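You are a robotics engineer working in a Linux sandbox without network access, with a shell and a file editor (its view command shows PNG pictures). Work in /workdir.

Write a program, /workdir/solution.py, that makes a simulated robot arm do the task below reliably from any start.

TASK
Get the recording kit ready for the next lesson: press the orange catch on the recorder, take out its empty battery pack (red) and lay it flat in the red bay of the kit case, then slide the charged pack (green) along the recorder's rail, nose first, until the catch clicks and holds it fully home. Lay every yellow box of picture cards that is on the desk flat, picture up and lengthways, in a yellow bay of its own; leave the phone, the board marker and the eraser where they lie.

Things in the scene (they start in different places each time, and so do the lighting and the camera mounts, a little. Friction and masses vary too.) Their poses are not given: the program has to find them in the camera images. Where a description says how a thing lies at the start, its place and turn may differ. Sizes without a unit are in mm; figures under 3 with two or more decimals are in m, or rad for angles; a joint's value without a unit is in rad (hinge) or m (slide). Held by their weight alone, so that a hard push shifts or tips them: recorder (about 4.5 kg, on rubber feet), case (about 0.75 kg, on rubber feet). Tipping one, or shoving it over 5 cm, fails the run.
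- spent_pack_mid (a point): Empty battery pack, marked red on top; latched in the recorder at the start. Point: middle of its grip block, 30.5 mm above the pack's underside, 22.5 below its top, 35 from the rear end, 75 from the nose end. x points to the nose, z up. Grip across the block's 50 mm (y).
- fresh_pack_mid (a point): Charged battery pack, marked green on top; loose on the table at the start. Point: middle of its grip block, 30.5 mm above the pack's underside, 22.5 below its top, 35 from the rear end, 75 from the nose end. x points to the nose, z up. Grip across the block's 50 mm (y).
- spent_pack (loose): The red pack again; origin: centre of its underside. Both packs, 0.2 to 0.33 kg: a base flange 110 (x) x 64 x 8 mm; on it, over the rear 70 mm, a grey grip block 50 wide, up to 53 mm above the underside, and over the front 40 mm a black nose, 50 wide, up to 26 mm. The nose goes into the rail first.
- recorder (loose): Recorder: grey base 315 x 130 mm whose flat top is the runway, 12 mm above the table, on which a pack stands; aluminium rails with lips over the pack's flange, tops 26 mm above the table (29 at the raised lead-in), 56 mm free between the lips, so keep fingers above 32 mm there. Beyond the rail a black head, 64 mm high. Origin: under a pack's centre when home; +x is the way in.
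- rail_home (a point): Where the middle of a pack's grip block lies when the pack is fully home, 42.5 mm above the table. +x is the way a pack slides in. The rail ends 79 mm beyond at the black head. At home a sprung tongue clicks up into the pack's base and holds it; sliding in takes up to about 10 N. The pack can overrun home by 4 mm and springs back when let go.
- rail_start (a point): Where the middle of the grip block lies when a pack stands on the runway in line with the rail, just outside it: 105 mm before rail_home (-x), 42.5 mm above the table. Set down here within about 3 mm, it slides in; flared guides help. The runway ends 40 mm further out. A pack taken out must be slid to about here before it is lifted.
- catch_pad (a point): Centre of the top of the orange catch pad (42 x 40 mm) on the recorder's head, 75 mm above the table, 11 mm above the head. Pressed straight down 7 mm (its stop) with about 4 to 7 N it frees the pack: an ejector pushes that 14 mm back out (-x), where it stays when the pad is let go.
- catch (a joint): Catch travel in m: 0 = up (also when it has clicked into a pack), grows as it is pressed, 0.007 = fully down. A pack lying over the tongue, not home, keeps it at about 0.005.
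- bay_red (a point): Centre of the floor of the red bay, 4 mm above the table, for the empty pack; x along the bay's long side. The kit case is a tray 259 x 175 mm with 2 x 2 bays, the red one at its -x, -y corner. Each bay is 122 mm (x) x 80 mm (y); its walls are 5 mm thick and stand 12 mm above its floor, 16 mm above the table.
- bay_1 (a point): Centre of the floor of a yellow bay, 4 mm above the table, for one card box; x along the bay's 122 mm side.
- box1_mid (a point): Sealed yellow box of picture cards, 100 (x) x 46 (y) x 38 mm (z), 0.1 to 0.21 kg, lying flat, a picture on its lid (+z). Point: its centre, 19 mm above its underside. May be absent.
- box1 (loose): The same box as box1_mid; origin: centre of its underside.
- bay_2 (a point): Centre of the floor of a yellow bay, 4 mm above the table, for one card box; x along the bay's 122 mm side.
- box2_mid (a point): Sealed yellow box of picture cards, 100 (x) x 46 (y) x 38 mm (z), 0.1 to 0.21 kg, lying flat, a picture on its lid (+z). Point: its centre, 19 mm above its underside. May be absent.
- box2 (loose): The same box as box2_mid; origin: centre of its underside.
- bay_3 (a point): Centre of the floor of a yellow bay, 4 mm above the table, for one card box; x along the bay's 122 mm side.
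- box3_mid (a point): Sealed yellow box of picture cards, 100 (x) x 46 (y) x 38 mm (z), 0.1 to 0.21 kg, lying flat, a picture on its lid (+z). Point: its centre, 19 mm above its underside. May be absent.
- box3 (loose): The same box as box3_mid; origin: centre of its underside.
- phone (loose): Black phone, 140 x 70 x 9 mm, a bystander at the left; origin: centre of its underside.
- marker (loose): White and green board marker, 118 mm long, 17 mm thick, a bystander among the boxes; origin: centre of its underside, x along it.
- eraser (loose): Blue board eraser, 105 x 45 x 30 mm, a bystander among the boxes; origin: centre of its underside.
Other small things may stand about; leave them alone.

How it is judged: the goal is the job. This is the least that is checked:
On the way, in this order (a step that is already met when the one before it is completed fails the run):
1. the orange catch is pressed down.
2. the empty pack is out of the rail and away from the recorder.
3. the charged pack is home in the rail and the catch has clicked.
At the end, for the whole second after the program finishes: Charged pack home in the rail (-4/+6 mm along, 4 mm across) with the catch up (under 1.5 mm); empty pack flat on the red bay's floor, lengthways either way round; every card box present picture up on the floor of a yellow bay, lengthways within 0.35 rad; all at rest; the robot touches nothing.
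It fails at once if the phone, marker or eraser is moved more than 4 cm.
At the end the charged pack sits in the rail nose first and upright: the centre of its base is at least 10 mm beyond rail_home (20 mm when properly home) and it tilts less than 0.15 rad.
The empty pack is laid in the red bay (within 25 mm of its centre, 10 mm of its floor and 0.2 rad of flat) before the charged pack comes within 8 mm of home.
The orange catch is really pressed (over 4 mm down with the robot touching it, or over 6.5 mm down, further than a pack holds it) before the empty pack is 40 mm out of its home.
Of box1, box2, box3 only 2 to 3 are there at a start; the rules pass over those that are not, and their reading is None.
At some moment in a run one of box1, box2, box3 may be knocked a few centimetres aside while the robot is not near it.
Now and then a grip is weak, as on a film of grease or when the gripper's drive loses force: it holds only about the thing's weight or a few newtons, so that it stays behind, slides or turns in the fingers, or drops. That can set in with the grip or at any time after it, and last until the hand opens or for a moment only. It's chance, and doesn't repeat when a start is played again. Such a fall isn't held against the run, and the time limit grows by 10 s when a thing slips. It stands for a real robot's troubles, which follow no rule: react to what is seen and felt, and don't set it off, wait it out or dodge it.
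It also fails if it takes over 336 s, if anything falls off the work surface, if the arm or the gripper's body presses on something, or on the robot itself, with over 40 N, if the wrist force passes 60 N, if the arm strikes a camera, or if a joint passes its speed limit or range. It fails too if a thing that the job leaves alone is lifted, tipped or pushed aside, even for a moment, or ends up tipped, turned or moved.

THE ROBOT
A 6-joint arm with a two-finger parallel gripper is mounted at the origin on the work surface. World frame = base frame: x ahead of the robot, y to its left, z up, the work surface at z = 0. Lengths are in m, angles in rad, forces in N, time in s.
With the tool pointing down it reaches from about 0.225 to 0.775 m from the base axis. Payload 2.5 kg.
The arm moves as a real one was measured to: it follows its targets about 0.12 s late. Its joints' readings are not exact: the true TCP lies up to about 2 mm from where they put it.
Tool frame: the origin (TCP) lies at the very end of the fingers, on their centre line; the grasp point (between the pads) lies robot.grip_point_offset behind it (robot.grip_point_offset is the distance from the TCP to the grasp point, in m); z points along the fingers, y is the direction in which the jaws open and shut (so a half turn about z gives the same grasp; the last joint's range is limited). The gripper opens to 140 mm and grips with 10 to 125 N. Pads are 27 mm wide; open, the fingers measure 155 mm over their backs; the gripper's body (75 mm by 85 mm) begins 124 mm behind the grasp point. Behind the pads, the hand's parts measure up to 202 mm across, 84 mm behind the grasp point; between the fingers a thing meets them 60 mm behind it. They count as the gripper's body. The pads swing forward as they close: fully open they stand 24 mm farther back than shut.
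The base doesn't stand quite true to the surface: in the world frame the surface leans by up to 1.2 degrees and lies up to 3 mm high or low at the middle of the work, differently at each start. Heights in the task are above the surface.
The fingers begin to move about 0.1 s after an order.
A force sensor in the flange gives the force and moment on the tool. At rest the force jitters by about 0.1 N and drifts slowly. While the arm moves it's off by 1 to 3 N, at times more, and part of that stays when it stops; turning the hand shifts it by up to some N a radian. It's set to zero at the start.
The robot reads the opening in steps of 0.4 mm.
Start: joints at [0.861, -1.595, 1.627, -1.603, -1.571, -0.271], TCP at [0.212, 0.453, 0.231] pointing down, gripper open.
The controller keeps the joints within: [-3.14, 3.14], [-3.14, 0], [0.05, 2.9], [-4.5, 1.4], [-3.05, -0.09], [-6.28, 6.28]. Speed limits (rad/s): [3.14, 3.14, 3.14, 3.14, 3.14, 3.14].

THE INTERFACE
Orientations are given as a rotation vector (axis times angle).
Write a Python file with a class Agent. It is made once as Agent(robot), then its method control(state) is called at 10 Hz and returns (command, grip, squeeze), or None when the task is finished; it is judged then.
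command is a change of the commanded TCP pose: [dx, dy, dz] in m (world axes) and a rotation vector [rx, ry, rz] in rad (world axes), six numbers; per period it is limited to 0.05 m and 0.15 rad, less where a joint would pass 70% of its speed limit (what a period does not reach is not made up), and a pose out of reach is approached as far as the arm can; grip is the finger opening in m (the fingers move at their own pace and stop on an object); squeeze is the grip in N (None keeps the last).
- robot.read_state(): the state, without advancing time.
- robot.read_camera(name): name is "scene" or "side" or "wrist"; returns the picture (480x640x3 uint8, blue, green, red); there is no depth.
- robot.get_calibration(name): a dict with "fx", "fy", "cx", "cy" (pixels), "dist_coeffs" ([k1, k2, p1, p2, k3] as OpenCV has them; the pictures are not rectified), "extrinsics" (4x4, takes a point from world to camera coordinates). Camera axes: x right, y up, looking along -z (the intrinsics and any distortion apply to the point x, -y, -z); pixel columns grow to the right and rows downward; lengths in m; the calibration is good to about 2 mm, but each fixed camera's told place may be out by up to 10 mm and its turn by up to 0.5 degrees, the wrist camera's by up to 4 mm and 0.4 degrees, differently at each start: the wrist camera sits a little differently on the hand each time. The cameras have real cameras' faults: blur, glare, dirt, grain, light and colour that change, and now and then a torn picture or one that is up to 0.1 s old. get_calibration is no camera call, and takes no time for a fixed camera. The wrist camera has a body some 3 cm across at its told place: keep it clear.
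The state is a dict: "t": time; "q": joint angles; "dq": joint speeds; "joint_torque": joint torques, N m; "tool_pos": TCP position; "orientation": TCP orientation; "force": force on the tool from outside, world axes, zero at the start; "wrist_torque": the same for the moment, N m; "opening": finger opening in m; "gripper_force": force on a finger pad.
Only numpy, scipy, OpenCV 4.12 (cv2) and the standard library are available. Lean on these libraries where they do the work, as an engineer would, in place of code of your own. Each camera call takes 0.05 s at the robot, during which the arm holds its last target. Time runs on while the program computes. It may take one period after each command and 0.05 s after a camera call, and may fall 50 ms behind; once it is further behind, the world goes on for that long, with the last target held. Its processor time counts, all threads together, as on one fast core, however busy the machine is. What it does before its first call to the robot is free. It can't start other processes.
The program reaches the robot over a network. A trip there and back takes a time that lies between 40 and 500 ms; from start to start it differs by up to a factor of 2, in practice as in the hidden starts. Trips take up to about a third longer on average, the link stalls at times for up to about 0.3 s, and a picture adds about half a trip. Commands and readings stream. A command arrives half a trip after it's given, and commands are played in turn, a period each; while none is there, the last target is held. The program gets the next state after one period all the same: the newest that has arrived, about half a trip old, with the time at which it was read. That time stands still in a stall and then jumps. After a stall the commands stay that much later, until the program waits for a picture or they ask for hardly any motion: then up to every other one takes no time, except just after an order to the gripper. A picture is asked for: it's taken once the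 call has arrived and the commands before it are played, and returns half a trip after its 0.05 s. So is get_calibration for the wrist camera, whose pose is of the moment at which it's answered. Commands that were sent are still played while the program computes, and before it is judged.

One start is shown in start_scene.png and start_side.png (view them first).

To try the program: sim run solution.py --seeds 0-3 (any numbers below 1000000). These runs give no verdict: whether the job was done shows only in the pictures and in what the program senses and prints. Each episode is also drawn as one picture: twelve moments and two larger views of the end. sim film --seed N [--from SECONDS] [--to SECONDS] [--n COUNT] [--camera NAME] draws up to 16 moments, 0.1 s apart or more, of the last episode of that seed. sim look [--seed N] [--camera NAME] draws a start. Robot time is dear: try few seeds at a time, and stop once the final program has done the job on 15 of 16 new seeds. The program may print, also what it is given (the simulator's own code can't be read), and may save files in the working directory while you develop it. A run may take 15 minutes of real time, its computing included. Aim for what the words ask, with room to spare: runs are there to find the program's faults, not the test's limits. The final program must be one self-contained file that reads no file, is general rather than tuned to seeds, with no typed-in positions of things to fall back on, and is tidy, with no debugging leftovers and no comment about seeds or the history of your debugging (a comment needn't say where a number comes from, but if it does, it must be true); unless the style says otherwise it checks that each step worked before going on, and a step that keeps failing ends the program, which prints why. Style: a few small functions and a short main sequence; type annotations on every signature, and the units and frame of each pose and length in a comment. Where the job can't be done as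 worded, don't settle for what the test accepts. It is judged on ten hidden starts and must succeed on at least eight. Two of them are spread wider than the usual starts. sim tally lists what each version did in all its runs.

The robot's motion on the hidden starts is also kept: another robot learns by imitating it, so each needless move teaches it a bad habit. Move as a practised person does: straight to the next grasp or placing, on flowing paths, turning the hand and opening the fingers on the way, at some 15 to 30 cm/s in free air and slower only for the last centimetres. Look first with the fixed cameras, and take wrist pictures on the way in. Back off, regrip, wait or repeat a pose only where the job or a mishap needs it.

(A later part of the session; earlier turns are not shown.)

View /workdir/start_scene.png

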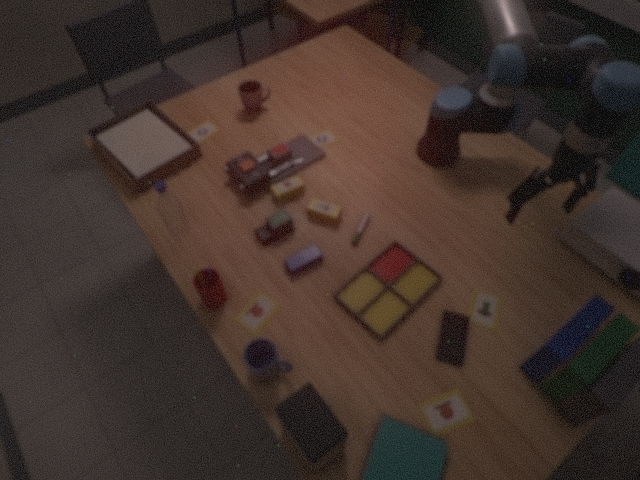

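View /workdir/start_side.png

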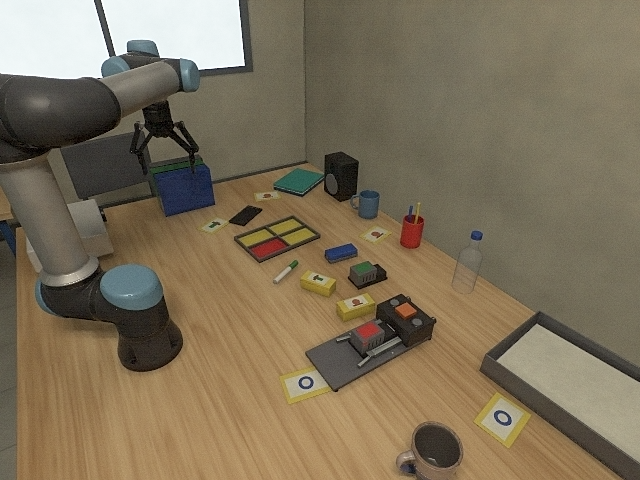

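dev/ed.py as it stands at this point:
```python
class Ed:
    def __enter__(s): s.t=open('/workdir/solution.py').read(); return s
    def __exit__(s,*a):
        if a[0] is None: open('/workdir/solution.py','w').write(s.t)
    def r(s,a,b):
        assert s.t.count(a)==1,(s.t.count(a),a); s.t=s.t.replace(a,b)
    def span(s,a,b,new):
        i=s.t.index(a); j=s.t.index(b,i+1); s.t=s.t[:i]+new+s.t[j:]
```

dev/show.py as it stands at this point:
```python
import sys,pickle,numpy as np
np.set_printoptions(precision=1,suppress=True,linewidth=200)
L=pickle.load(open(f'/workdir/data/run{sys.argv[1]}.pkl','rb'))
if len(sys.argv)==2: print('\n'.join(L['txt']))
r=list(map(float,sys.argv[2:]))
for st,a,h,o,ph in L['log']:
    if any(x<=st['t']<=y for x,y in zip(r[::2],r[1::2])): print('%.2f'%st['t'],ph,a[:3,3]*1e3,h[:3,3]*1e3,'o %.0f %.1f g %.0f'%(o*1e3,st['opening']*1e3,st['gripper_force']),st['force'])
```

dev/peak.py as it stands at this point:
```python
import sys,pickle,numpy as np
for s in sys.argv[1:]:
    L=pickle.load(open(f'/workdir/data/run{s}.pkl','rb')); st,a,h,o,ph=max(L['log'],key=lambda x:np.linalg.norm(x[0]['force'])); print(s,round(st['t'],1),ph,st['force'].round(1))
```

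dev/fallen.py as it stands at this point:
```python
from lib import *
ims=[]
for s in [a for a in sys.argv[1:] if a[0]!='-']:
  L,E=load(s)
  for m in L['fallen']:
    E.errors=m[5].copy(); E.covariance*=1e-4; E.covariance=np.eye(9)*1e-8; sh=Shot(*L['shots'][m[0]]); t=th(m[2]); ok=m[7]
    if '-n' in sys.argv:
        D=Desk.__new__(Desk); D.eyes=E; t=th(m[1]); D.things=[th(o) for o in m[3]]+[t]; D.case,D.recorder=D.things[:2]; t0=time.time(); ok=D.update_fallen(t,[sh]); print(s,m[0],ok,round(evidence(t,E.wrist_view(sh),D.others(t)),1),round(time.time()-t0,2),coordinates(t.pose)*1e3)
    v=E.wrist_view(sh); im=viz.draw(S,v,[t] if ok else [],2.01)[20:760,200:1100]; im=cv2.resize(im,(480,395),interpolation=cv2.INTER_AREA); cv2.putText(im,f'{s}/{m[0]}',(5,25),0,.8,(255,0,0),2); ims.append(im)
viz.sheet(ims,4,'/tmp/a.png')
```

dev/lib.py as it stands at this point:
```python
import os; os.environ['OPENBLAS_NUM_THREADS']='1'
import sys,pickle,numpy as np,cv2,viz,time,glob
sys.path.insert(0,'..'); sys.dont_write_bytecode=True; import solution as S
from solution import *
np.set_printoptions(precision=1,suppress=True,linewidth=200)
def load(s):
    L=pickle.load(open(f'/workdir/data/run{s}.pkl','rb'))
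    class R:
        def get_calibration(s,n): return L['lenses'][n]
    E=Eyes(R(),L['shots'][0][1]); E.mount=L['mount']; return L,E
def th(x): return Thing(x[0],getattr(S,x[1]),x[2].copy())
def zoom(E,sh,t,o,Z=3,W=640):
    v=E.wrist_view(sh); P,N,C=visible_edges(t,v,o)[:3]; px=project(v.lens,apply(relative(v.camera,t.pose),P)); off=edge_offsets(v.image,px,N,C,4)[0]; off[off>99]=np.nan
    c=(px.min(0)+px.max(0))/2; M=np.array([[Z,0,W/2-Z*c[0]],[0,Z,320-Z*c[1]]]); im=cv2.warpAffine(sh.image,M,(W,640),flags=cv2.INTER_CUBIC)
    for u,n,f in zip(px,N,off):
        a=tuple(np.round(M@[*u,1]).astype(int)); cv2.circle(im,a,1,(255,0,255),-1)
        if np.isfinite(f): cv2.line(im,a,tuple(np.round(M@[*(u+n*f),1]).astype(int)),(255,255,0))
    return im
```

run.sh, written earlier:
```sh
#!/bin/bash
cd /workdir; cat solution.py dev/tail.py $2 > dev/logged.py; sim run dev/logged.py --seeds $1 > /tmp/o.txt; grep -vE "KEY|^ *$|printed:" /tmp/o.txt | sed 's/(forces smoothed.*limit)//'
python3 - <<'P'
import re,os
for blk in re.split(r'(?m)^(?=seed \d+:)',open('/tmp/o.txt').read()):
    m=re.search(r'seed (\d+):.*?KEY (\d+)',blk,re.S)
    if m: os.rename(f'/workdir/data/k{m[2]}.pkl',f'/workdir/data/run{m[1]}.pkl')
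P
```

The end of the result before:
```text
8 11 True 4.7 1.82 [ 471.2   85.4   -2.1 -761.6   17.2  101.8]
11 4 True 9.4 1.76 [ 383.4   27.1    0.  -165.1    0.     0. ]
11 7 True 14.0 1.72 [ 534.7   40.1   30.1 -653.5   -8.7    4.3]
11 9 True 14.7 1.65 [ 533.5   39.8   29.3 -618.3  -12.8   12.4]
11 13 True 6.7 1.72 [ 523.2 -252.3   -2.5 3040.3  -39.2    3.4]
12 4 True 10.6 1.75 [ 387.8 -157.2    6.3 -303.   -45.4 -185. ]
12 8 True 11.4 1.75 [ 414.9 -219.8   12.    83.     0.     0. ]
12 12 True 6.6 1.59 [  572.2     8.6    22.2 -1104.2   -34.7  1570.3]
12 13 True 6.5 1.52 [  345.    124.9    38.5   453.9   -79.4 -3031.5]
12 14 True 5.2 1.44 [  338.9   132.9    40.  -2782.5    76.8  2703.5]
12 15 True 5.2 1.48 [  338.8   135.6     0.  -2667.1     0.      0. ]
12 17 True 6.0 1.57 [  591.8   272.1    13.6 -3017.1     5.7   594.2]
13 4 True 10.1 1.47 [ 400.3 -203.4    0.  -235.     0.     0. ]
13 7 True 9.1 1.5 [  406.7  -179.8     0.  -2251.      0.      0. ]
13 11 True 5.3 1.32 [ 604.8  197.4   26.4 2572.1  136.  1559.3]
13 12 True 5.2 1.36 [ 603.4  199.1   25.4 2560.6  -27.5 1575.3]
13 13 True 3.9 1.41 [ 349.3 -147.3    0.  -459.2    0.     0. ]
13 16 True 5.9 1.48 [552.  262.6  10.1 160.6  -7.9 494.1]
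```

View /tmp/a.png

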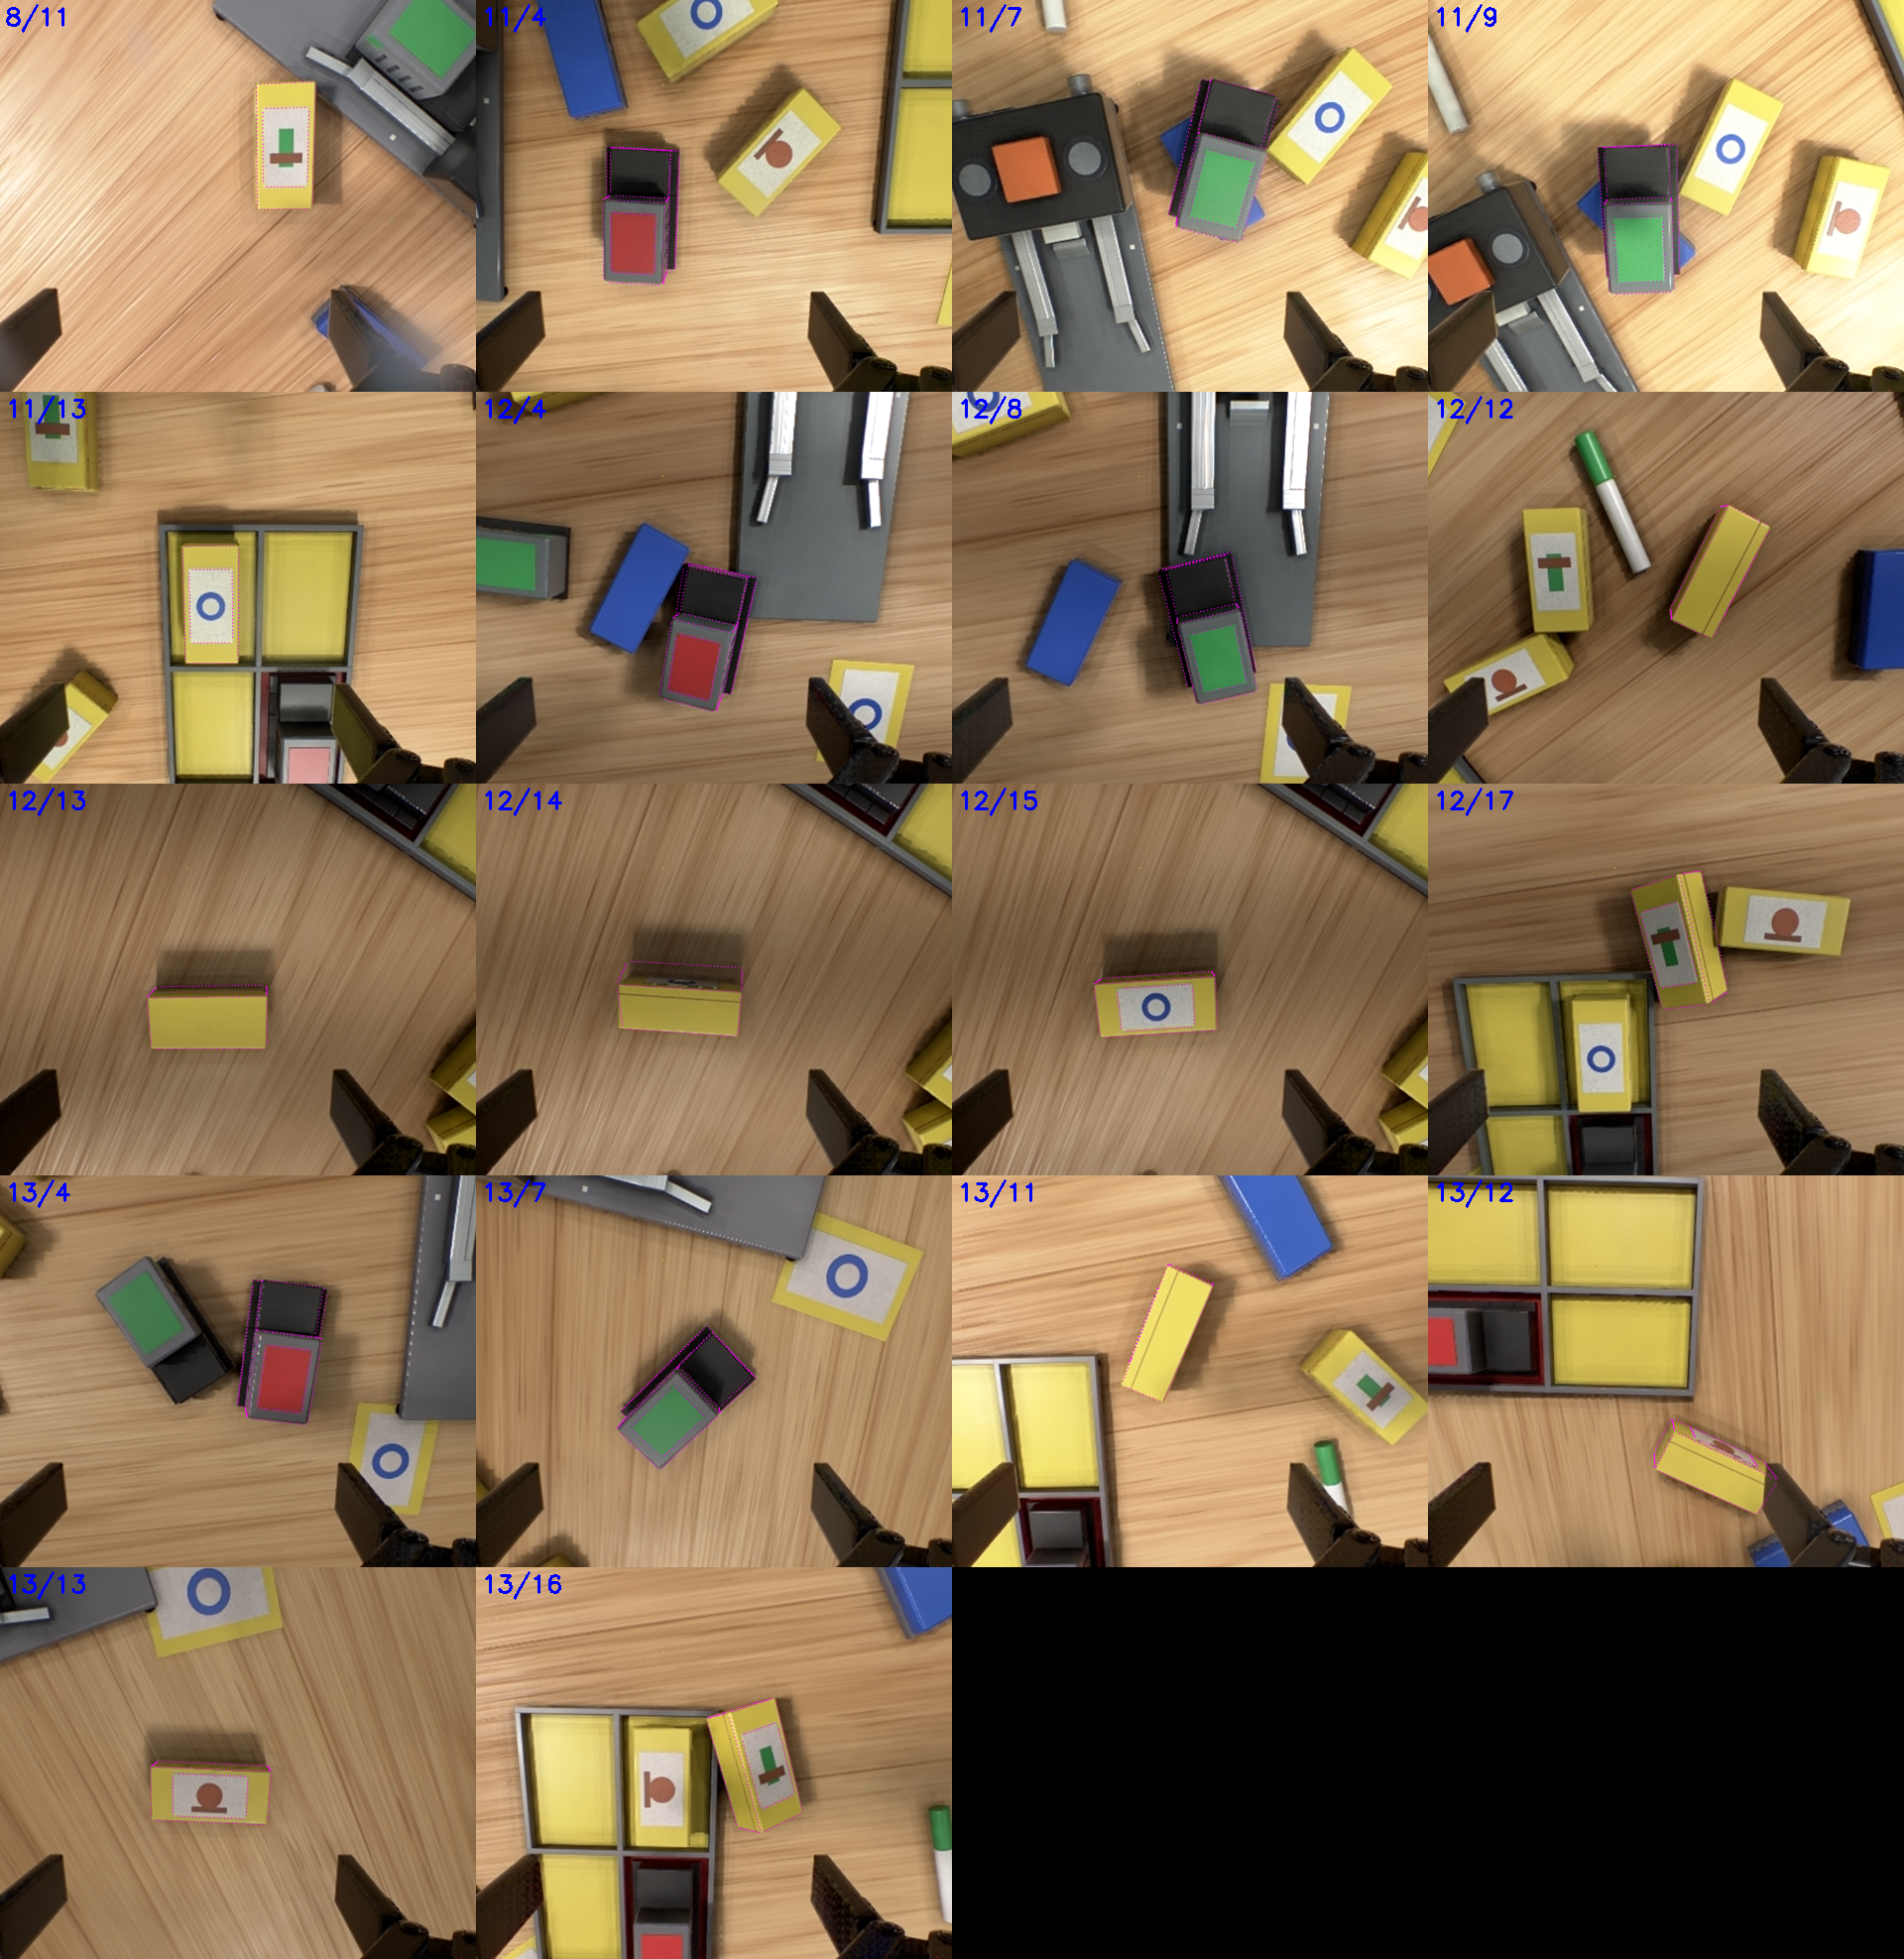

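```bash
cd /workdir/dev; python3 - <<'E'
from ed import Ed
with Ed() as e:
    e.r("0.88 * best","0.78 * best")
    e.r("in (CASE, RECORDER, LOADED_RECORDER)","in LANDMARKS and not thing.upset")
    e.r("MARKER = Model(","LANDMARKS = (RECORDER, LOADED_RECORDER, CASE, FRESH_PACK)  # whose distance shows well\nMARKER = Model(")
    e.r("model, self.level(thing))","model, self.level(thing), upset=True)")
    e.r("model: Model, pose: Array) -> None:","model: Model, pose: Array, upset: bool = False) -> None:"); e.r("self.upset = False  #","self.upset = upset  #")
E
./run.sh 7; python3 show.py 7 10 11.2 | cut -c1-5,55-;  python3 peak.py 7
```

```text
seed 7: ran (55.53 s, 0.8 s of it while the program computed)
  peaks : {'wrist_N': 10.25, 'joint_speed': 0.56}
    END home [-0.4 -0.  -0. ] [   -1.8     0.3 -3138.3] [-0.6  1.3 -2.8] [-1.   1.4  2.8] [ 0.3 -0.1 -4.8]
seed 7 drawn, picture: /workdir/pics/film_38_7.png
1 run
10.003] o 46 64.2 g 0 [-0.2 -1.8  0.3]
10.10 ] o 46 58.2 g 0 [-0.2 -1.9  0.4]
10.19   38.1] o 46 49.2 g 23 [-1.  -1.5  3. ]
10.30   38.2] o 46 49.2 g 23 [-0.8 -1.6  2.9]
10.40   38.1] o 46 49.2 g 23 [-1.  -1.7  2.9]
10.49   38.2] o 46 49.2 g 23 [-0.3 -1.7  2.1]
10.59   38.2] o 46 49.2 g 23 [ 1.9 -2.1  1.2]
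10.70   38.1] o 46 49.2 g 23 [ 1.6 -2.4 -0.4]
10.80   38. ] o 46 49.2 g 23 [-0.4 -2.1 -1.2]
10.90   37.8] o 46 49.2 g 23 [ 0.3 -1.9 -3. ]
11.00   37.8] o 46 49.2 g 22 [ 1.5 -1.1 -4.7]
11.09   37.7] o 46 49.2 g 22 [ 0.9 -2.3 -6.3]
11.20   37.6] o 46 49.2 g 22 [ 0.1 -2.1 -6.3]
7 48.6 lay [-4.  -1.7 15. ]
```

```bash
cd /workdir/dev; cat > inj_slide.py <<'E'
_done=set(); _open=[0,0]
def _inject(ag,state,r):
    if _D and state['gripper_force']>10:
        d=_D[0]
        for t in d.things:
            if id(t) in _done: continue
            if t.model is SPENT_PACK and -.05<d.rail_depth(t)<-.0165 or t.model is FRESH_PACK and -.115<d.rail_depth(t)<-.02:
                _done.add(id(t)); _open[:]=2,.052; _p('!INJECT',t.name)
            if t.model is BOX and t.pose[2,3]>.03 and r[0][2]<-.002:
                _done.add(id(t)); _open[:]=2,.048; _p('!INJECT',t.name); _dump(d.eyes)
    if _open[0]: _open[0]-=1; return r[0],_open[1],r[2]
    return r
E
./run.sh 14-15 dev/inj_slide.py; python3 peak.py 14 15; ./run.sh 0-1 dev/inj_drop.py;  python3 peak.py 0 1
```

```text
seed 14: ran (56.93 s, 4.15 s of it while the program computed)
  peaks : {'wrist_N': 9.91, 'joint_speed': 0.47}
    END home [-1. -0. -0.] [ 4.1 17.  -0.6] [  0.   15.4 -37.6] [5.8 0.5 2.6]
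    10.1 !INJECT empty pack
    12.0 !HELD 3 empty pack True [ 5.3 -0.   3.3  0.   0.   0. ]
    26.1 !INJECT charged pack
    39.2 !INJECT card box
    40.1 !FAIL lay
    40.1 !FAIL stow_box
    41.6 !FALLEN 10 card box True True [  581.3   259.     72.7 -3096.3     0.4    -0.2] [  582.6   291.7     3.8 -3070.2     0.3  -249.9]
    44.5 !FALLEN 11 card box True False [  582.6   291.7     3.8 -3070.2     0.3  -249.9] [579.8 282.9   4.   72.7   0.    0. ]
    49.8 !INJECT card box
    50.6 !FAIL lay
    50.6 !FAIL stow_box
    52.1 !FALLEN 13 card box True False [572.4 342.   74.2 112.2  -0.5   0.3] [569.7 365.7   4.   31.7   0.    0. ]
seed 15: stopped at 71.20 s: the force at the wrist passed 60 N (71.2 s, 3.96 s of it while the program computed)
  peaks : {'wrist_N': 60.4, 'joint_speed': 0.48}
seed 14 drawn, picture: /workdir/pics/film_40_14.png
seed 15 drawn, picture: /workdir/pics/film_40_15.png
2 run
14 31.6 insert_fresh [-7.5 -0.   1.9]
15 48.0 lay [-4.2  0.1 20. ]
seed 0: ran (149.87 s, 17.2 s of it while the program computed)
  peaks : {'wrist_N': 15.21, 'joint_speed': 0.69}
    END home [-1.5  0.   0. ] [   0.9    0.5 3135. ] [    0.3    -0.3 -3139.4] [-3.1  0.5 -1. ]
    14.6 !INJECT empty pack
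    15.4 !FAIL stow_spent
    17.5 !FALLEN 4 empty pack True True [ 433.    11.2   97.1 -111.6   -0.7   -0.3] [451.5  67.9  55.1 445.7  -7.7  28.6]
    20.8 !FALLEN 5 empty pack True True [451.5  67.9  55.1 445.7  -7.7  28.6] [452.9  66.7  53.6 445.9  -3.7  -5.6]
    36.6 !INJECT charged pack
    39.2 !FALLEN 8 charged pack True False [434.5 182.7  97.  813.2   1.1  -5.8] [406.6 142.7   0.  882.7   0.    0. ]
    45.4 !HELD 9 charged pack True [   4.8    0.     6.7    0.  -127.2   -0. ]
    57.9 !INJECT card box
    59.1 !FAIL lay
    59.1 !FAIL stow_box
    60.7 !FALLEN 12 card box True True [ 548.9 -237.4   74.9  131.3   -0.3   -0.9] [  556.2  -231.3    39.6    77.3   -61.1 -3049.1]
    63.8 !FALLEN 13 card box True True [  556.2  -231.3    39.6    77.3   -61.1 -3049.1] [  563.7  -273.7    46.6 -2797.    -13.   1671.3]
    76.8 !FALLEN 14 card box True True [ 362.8  -56.4   14.4 -180.3    0.   520.8] [  361.2   -69.6    35.2  2936.    -12.2 -3053.1]
    79.7 !FALLEN 15 card box True True [  361.2   -69.6    35.2  2936.    -12.2 -3053.1] [  362.4   -64.6    34.4  2932.9    38.2 -3049.8]
    94.4 !FALLEN 16 card box True True [ 364.   -49.5   41.4 -180.3    0.  2091.6] [ 365.2  -58.    18.3 2989.6   39.  1444.7]
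    97.6 !FALLEN 17 card box True True [ 365.2  -58.    18.3 2989.6   39.  1444.7] [ 367.8  -38.5   44.7 -150.1   10.8 3016.1]
    103.8 !FAIL lay
    105.9 !FALLEN 18 card box True True [ 367.6  -38.5   63.8 -148.7   10.6 3017.3] [ 368.5  -23.    22.6 -136.8   22.6 1631.6]
    109.1 !FALLEN 19 card box True True [ 368.5  -23.    22.6 -136.8   22.6 1631.6] [ 367.1  -38.9   43.8 -144.6  -11.8 3028.3]
    119.9 !FALLEN 20 card box True False [ 364.   -49.5   41.4 -180.3    0.  2091.6] [ 364.2  -47.8    0.  2978.1    0.     0. ]
    132.4 !INJECT card box
    133.6 !FAIL lay
    133.6 !FAIL stow_box
    135.2 !FALLEN 22 card box True True [ 544.9 -230.5   78.5  219.2   -1.2   -2.6] [  539.8  -220.6    22.3 -3027.6  -140.5  -344. ]
    138.2 !FALLEN 23 card box True True [  539.8  -220.6    22.3 -3027.6  -140.5  -344. ] [  545.7  -222.7    12.9 -3005.9   -17.1  -298.8]
seed 1: ran (131.13 s, 17.12 s of it while the program computed)
  peaks : {'wrist_N': 10.34, 'joint_speed': 0.69}
    Stopped: the card box is nowhere to be seen.
    END home [-1.5  0.  -0. ] [-3.7 -1.9 16. ] [ -2.    7.  -35.9] [ -12.1   13.6 2901.1] [-1.1  2.2 -0.2]
    13.5 !INJECT empty pack
    14.3 !FAIL stow_spent
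    16.3 !FALLEN 4 empty pack True False [410.6 -85.1  97.2 150.5  -1.3   0.2] [ 388.3 -131.9    0.  -152.7    0.     0. ]
    22.8 !HELD 5 empty pack True [  5.4   0.    4.6   0.  -89.4   0. ]
    31.6 !INJECT charged pack
    33.1 !FAIL check_hold
    34.9 !FALLEN 7 charged pack True True [ 439.9 -177.9   97.1   83.8   -0.4   -0. ] [ 426.2 -195.8   18.1  -96.1 -125.8   22. ]
    38.1 !FALLEN 8 charged pack True True [ 426.2 -195.8   18.1  -96.1 -125.8   22. ] [ 425.5 -194.2   16.  -109.1 -118.6   50.6]
    54.9 !INJECT card box
    56.1 !FAIL lay
    56.1 !FAIL stow_box
    57.8 !FALLEN 12 card box True True [ 479.8  231.3   79.3 2994.     0.6   -0.1] [ 509.6  194.2   21.2 2860.8   47.9 1562.9]
    60.5 !FALLEN 13 card box True True [ 509.6  194.2   21.2 2860.8   47.9 1562.9] [ 508.5  191.7   29.2 2824.   136.2 1653.6]
    72.2 !FALLEN 14 card box True False [  334.9   141.3    14.4 -2716.3     0.    520.8] [333.1 143.6   0.  552.9   0.    0. ]
    85.0 !INJECT card box
    86.2 !FAIL lay
    86.2 !FAIL stow_box
    87.7 !FALLEN 16 card box True True [  475.    365.6    78.6 -3065.3     1.3     0.3] [514.6 323.7  46.  -46.2 798.5 149. ]
    90.7 !FALLEN 17 card box True True [514.6 323.7  46.  -46.2 798.5 149. ] [ 513.7  318.5   31.8 3084.8 -767.5    6. ]
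    97.0 !FAIL lay
    97.0 !FAIL stow_box
    98.8 !FALLEN 18 card box True True [ 510.3  316.3   57.9 3086.9 -732.8    5.7] [ 514.5  318.    31.3 3085.3 -744.2    6.9]
    101.6 !FALLEN 19 card box True True [ 514.5  318.    31.3 3085.3 -744.2    6.9] [515.4 317.4  32.  -52.9 755.4  -3.7]
    114.9 !INJECT card box
    116.1 !FAIL lay
    116.1 !FAIL stow_box
    117.7 !FALLEN 21 card box False True [379.1 359.7  82.   78.9 -32.9  -1. ] [379.1 359.7  82.   78.9 -32.9  -1. ]
    121.4 !FALLEN 22 card box False True [379.1 359.7  82.   78.9 -32.9  -1. ] [379.1 359.7  82.   78.9 -32.9  -1. ]
    125.2 !FALLEN 23 card box True True [379.1 359.7  82.   78.9 -32.9  -1. ] [  446.2   320.9    57.6  2881.8 -1274.4 -2605.5]
    128.4 !FALLEN 24 card box False True [  446.2   320.9    57.6  2881.8 -1274.4 -2605.5] [  446.2   320.9    57.6  2881.8 -1274.4 -2605.5]
seed 0 drawn, picture: /workdir/pics/film_42_0.png
seed 1 drawn, picture: /workdir/pics/film_42_1.png
2 run
0 48.9 insert_fresh [-0.8 -3.9 14.2]
1 30.5 insert_fresh [-9.   2.3 12.6]
```

```bash
cd /workdir/dev; python3 show.py 15 | grep -E '!|roll|> grip'; python3 fallen.py 0 15; cp /tmp/a.png /tmp/b.png; python3 fallen.py 1; python3 -c "
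import cv2,numpy as np
a,b=cv2.imread('/tmp/a.png'),cv2.imread('/tmp/b.png'); cv2.imwrite('/tmp/a.png',cv2.resize(np.vstack([b,a[790:1185]]),None,fx=.75,fy=.75,interpolation=cv2.INTER_AREA))"; cd ..; sim film --seed 15 --from 69.6 --to 71.2 --n 9 --camera wrist
```

View /tmp/a.png

View /workdir/pics/part_2_15.png

```text
8.2 > grip empty pack
10.3 !INJECT empty pack
11.8 !HELD 3 empty pack True [22.1  0.   1.1 -0.   0.  -0. ]
23.9 > grip charged pack
31.6 !INJECT charged pack
35.1 > grip charged pack
39.5 > grip charged pack
46.4 > grip card box
49.5 !INJECT card box
50.6 !FAIL lay
50.6 !FAIL stow_box
52.3 !FALLEN 12 card box True False [ 481.6 -198.7   66.7 3095.2    0.2    0.3] [ 484.2 -217.4    4.   -23.8    0.     0. ]
55.4 > grip card box
58.1 !FAIL lay
58.1 !FAIL stow_box
59.3 > grip card box
62.3 !INJECT card box
63.4 !FAIL lay
63.4 !FAIL stow_box
65.1 !FALLEN 15 card box True False [ 605.8 -204.5   68.7 3092.6    0.3    0.2] [ 707.6 -115.1    0.   864.4    0.     0. ]
picture: /workdir/pics/part_2_15.png
```

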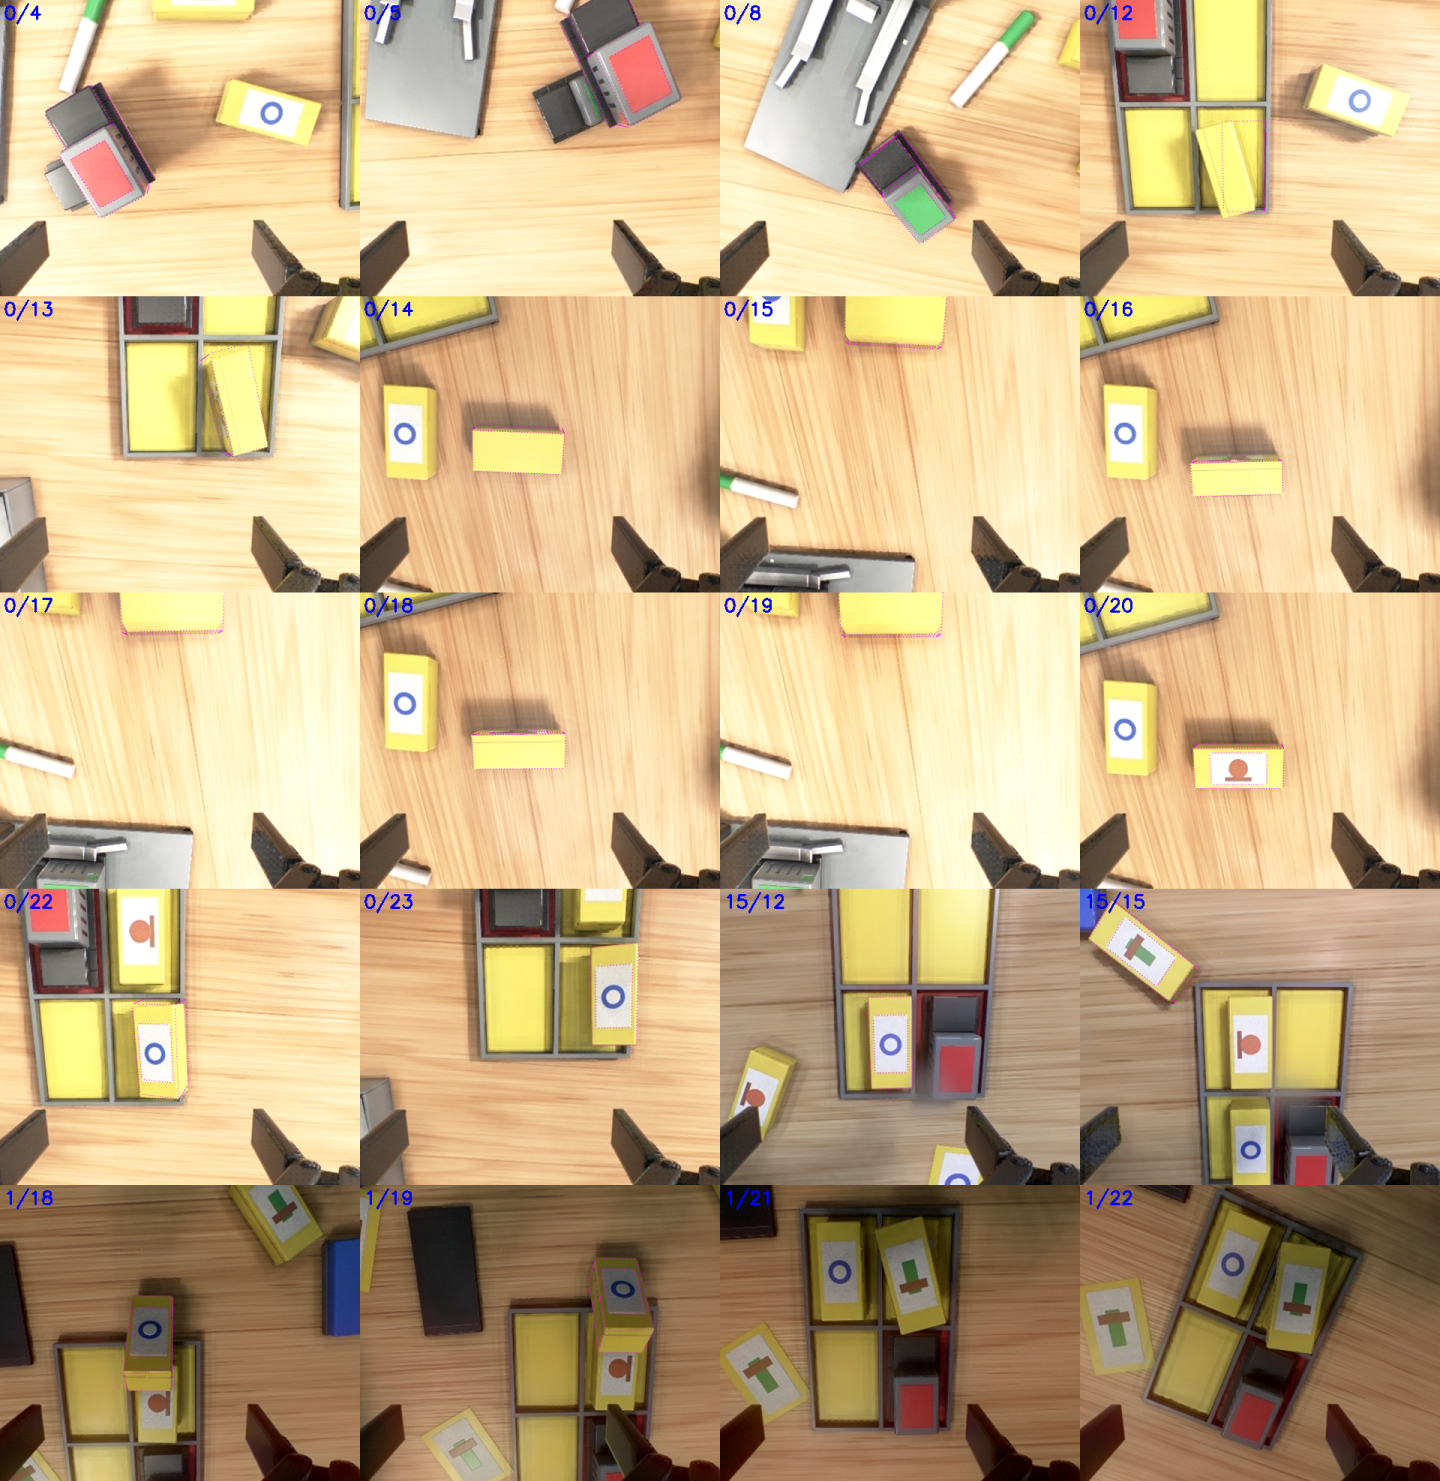

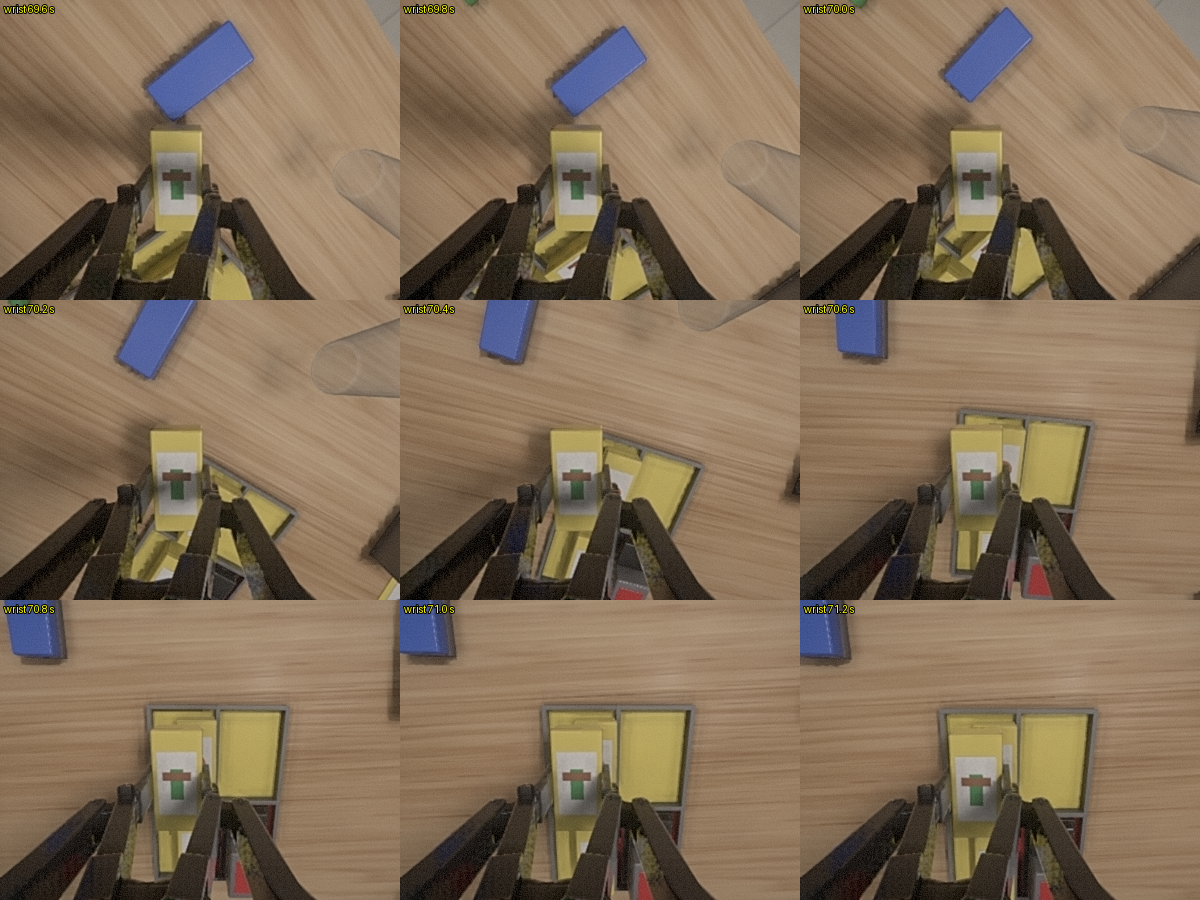

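```bash
cd /workdir/dev; python3 show.py 14 | cut -c1-110| grep -E 'empty|case'; python3 show.py 15 | cut -c1-110| sed -n '/^2[0-9]/,/^4[5-9]/p'; python3 show.py 15 36.3 38.2 | cut -c1-120; python3 - <<'E'
from lib import *
ims=[]
for s,i in ((14,3),(14,4),(0,9),(1,5)):
  L,E=load(s)
  for m in L['meas']:
    if m[4]!='HELD' or m[0]!=i: continue
    E.errors=m[5]; sh=Shot(*L['shots'][m[0]]); t=th(m[1]); o=[th(o) for o in m[3]]; out=[round(E.measure(t,sh,o,HELD),2)]; ims.append(zoom(E,sh,t,o,2.7,480))
    for x,f in ((0,SLID),(.004,SLID),(-.004,SLID),(0,TURNED)):
        t=th(m[1]); t.pose=t.pose@pose_of(x); r=E.measure(t,sh,o,f); out+=[round(r,2),coordinates(relative(m[1][2],t.pose))[[0,2,4]]*1e3]
    print(s,m[0],*out)
viz.sheet(ims,4,'/tmp/a.png')
E
```

View /tmp/a.png

```text
7.0 > locate empty pack
8.7    meas 2 empty pack STANDING 0.86 0.83 [ 457.  -298.4   12.   182.2] [-0.8  1.2 -0.4 -1.   0.4  0.4 -1.2 
8.7 > grip empty pack
10.1 > stow_spent empty pack
10.1 !INJECT empty pack
11.4 > check_hold empty pack recorder
12.0    meas 3 empty pack HELD 0.86 0.66 [ 0. -0.  0.  0.  0.  0.] [-0.8  1.4 -0.5 -1.1  0.4 -0.7 -1.  -0.1 -3
12.0 !HELD 3 empty pack True [ 5.3 -0.   3.3  0.   0.   0. ]
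15.3 > check_hold empty pack kit case
15.8    meas 4 kit case STANDING 0.83 0.79 [512.2 304.    0.   71.3] [-0.8  1.4 -0.5 -1.1  0.1 -0.8 -1.2 -1.4 
15.8    meas 4 empty pack HELD 0.83 0.91 [-0. -0.  0. -0.  0.  0.] [-0.8  1.4 -0.5 -1.1  0.1 -0.8 -1.2 -1.4 -4
15.8 > lay empty pack
41.6    meas 10 kit case STANDING 0.93 0.62 [506.2 303.5   0.   71.8] [-0.7  1.6 -0.5 -1.   0.7 -1.6 -0.9 -0.9
52.1    meas 13 kit case STANDING 0.74 0.66 [510.5 303.4   0.   70.9] [-0.8  1.6 -0.5 -1.1  0.3 -2.  -1.  -1.4
54.9    meas 14 kit case STANDING 0.55 0.77 [510.6 304.1   0.   70.5] [-0.8  1.6 -0.5 -1.1  0.2 -1.7 -1.1 -2.5
54.9    meas 14 empty pack STANDING 0.88 0.75 [456.1 258.1   4.   73.2] [-0.8  1.6 -0.5 -1.1  0.2 -1.7 -1.1 -2
23.9    meas 6 charged pack STANDING 0.85 0.83 [  669.3    69.6     0.  -3094.3] [ 3.  -0.6 -2.2 -0.7 -2.6  2.
23.9    MISS 6 eraser 0.22
23.9    meas 6 card box STANDING 0.85 0.67 [ 512.4   51.2    0.  2727.5] [ 3.  -0.6 -2.2 -0.7 -2.6  2.  -3.9  
23.9    meas 6 card box STANDING 0.56 0.64 [650.7 -77.6   0.  791. ] [ 3.  -0.6 -2.2 -0.7 -2.6  2.  -3.9  5.  
23.9 > grip charged pack
25.5 > insert_fresh charged pack
28.9 > check_hold charged pack recorder
29.7    meas 7 recorder STANDING 0.56 0.89 [ 486.7  411.8   -0.  -222.8] [ 3.  -0.5 -2.2 -0.7 -2.6  2.  -3.9  
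29.7    meas 7 charged pack HELD 0.56 0.76 [ 0. -0.  0. -0.  0. -0.] [ 3.  -0.5 -2.2 -0.7 -2.6  2.  -3.9  5.2 
31.6 !INJECT charged pack
33.2 > release
33.5 > locate charged pack
35.1    meas 8 recorder STANDING 0.56 0.84 [ 487.6  410.9   -0.  -222.4] [ 2.8 -0.6 -2.1 -0.8 -3.4  2.5 -3.9  
35.1    meas 8 charged pack STANDING 0.56 0.90 [ 472.6  415.5   12.  -202.8] [ 2.8 -0.7 -2.1 -0.8 -3.7  2.9 -3
35.1 > grip charged pack
36.6 > insert_fresh charged pack
37.6 > release
37.9 > locate charged pack
39.5    meas 9 recorder STANDING 0.56 0.86 [ 487.5  410.9   -0.  -221.8] [ 2.7 -0.8 -2.1 -0.9 -4.2  3.1 -4.   
39.5    meas 9 charged pack STANDING 0.56 0.85 [ 472.2  415.1   12.  -198. ] [ 2.6 -0.8 -2.1 -1.  -4.5  3.2 -4
39.5 > grip charged pack
41.0 > insert_fresh charged pack
42.0 > release
42.3 > locate charged pack
43.8    meas 10 recorder STANDING 0.56 0.88 [ 487.8  410.7   -0.  -221.9] [ 2.5 -0.8 -2.1 -1.  -4.9  3.4 -4.1 
43.8    meas 10 charged pack STANDING 0.56 0.91 [ 486.9  411.1   12.  -219.5] [ 2.5 -0.8 -2.1 -1.  -4.9  3.5 -
43.8 > locate card box
46.4    meas 11 card box STANDING 0.89 0.92 [ 508.9   52.6    0.  2726. ] [ 2.5 -0.8 -2.1 -1.  -4.9  3.5 -4.  
36.38 grip [462.6 416.6  38. ] [462.5 416.5  38.9] o 46 64.2 g 0 [ 0.3 -2.   1.1]
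36.46 grip [462.6 416.6  38. ] [462.5 416.6  38.2] o 46 64.2 g 0 [ 0.3 -2.   0.6]
36.58 insert_fresh [462.6 416.6  38. ] [462.6 416.6  38.1] o 46 49.2 g 23 [-2.5 -3.   5.9]
36.66 insert_fresh [463.4 416.4  38. ] [462.7 416.7  38.3] o 46 49.2 g 23 [-0.3 -2.2  3.9]
36.77 insert_fresh [465.8 415.8  38.1] [462.7 416.7  38.2] o 46 49.2 g 23 [ 0.2 -2.1  3.1]
36.86 insert_fresh [469.4 415.   38.2] [462.7 416.7  38.2] o 46 49.6 g 8 [ 0.8 -1.8  1.6]
36.97 insert_fresh [473.3 414.2  38.3] [462.7 416.7  38.1] o 46 49.6 g 8 [ 0.6 -1.5  1.6]
37.08 insert_fresh [476.9 413.3  38.4] [462.8 416.6  38.1] o 46 49.6 g 8 [ 0.2 -1.2  1.8]
37.17 insert_fresh [479.3 412.8  38.5] [463.3 416.5  38.1] o 46 49.6 g 8 [-0.2 -1.2  1.2]
37.27 insert_fresh [480.2 412.6  38.5] [465.2 416.1  38.1] o 46 49.6 g 8 [-0.2 -1.2  0.1]
37.38 insert_fresh [480.2 412.6  38.5] [468.6 415.3  38.2] o 46 49.6 g 8 [ 0.1 -1.5  0.1]
37.48 insert_fresh [480.2 412.6  38.5] [472.  414.5  38.3] o 46 49.6 g 8 [-0.  -1.5  0.8]
37.58 release [480.2 412.6  38.5] [475.6 413.7  38.4] o 64 49.6 g 8 [ 0.4 -1.3  0.7]
37.67 release [480.2 412.6  38.5] [478.1 413.1  38.4] o 64 49.6 g 8 [ 0.3 -1.8  1. ]
37.77 release [480.2 412.6  38.5] [479.6 412.8  38.4] o 64 49.6 g 8 [ 0.1 -1.4  0.8]
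37.87 locate [480.2 412.6  38.8] [480.  412.7  38.5] o 64 49.6 g 8 [-0.  -1.8  0.7]
37.94 locate [480.2 412.6  42.5] [480.1 412.7  38.5] o 64 49.6 g 8 [ 0.1 -1.7  0.9]
38.08 locate [480.2 412.6  53.4] [480.2 412.6  38.5] o 64 63.4 g 0 [ 0.7 -2.1  0.9]
38.17 locate [480.2 412.6  69.9] [480.2 412.6  38.5] o 64 64.2 g 0 [ 0.8 -2.4  1. ]
14 3 0.66 0.94 [5.5 3.6 0. ] 0.96 [5.5 3.6 0. ] 0.56 [-3.1  4.2  0. ] 0.93 [  6.2   4.1 -29.3]
14 4 0.91 0.8 [-1.7 -2.5  0. ] 0.8 [-1.7 -2.5  0. ] 0.78 [-1.8 -2.6  0. ] 0.8 [-1.7 -2.4 -0.8]
0 9 0.57 0.48 [4.1 9.6 0. ] 0.49 [4.1 9.8 0. ] 0.66 [-1.4  6.4  0. ] 0.85 [   4.8    6.7 -127.3]
1 5 0.6 0.65 [4.4 5.1 0. ] 0.67 [4.4 4.9 0. ] 0.63 [4.4 5.1 0. ] 0.93 [   7.2    6.7 -117.4]
```

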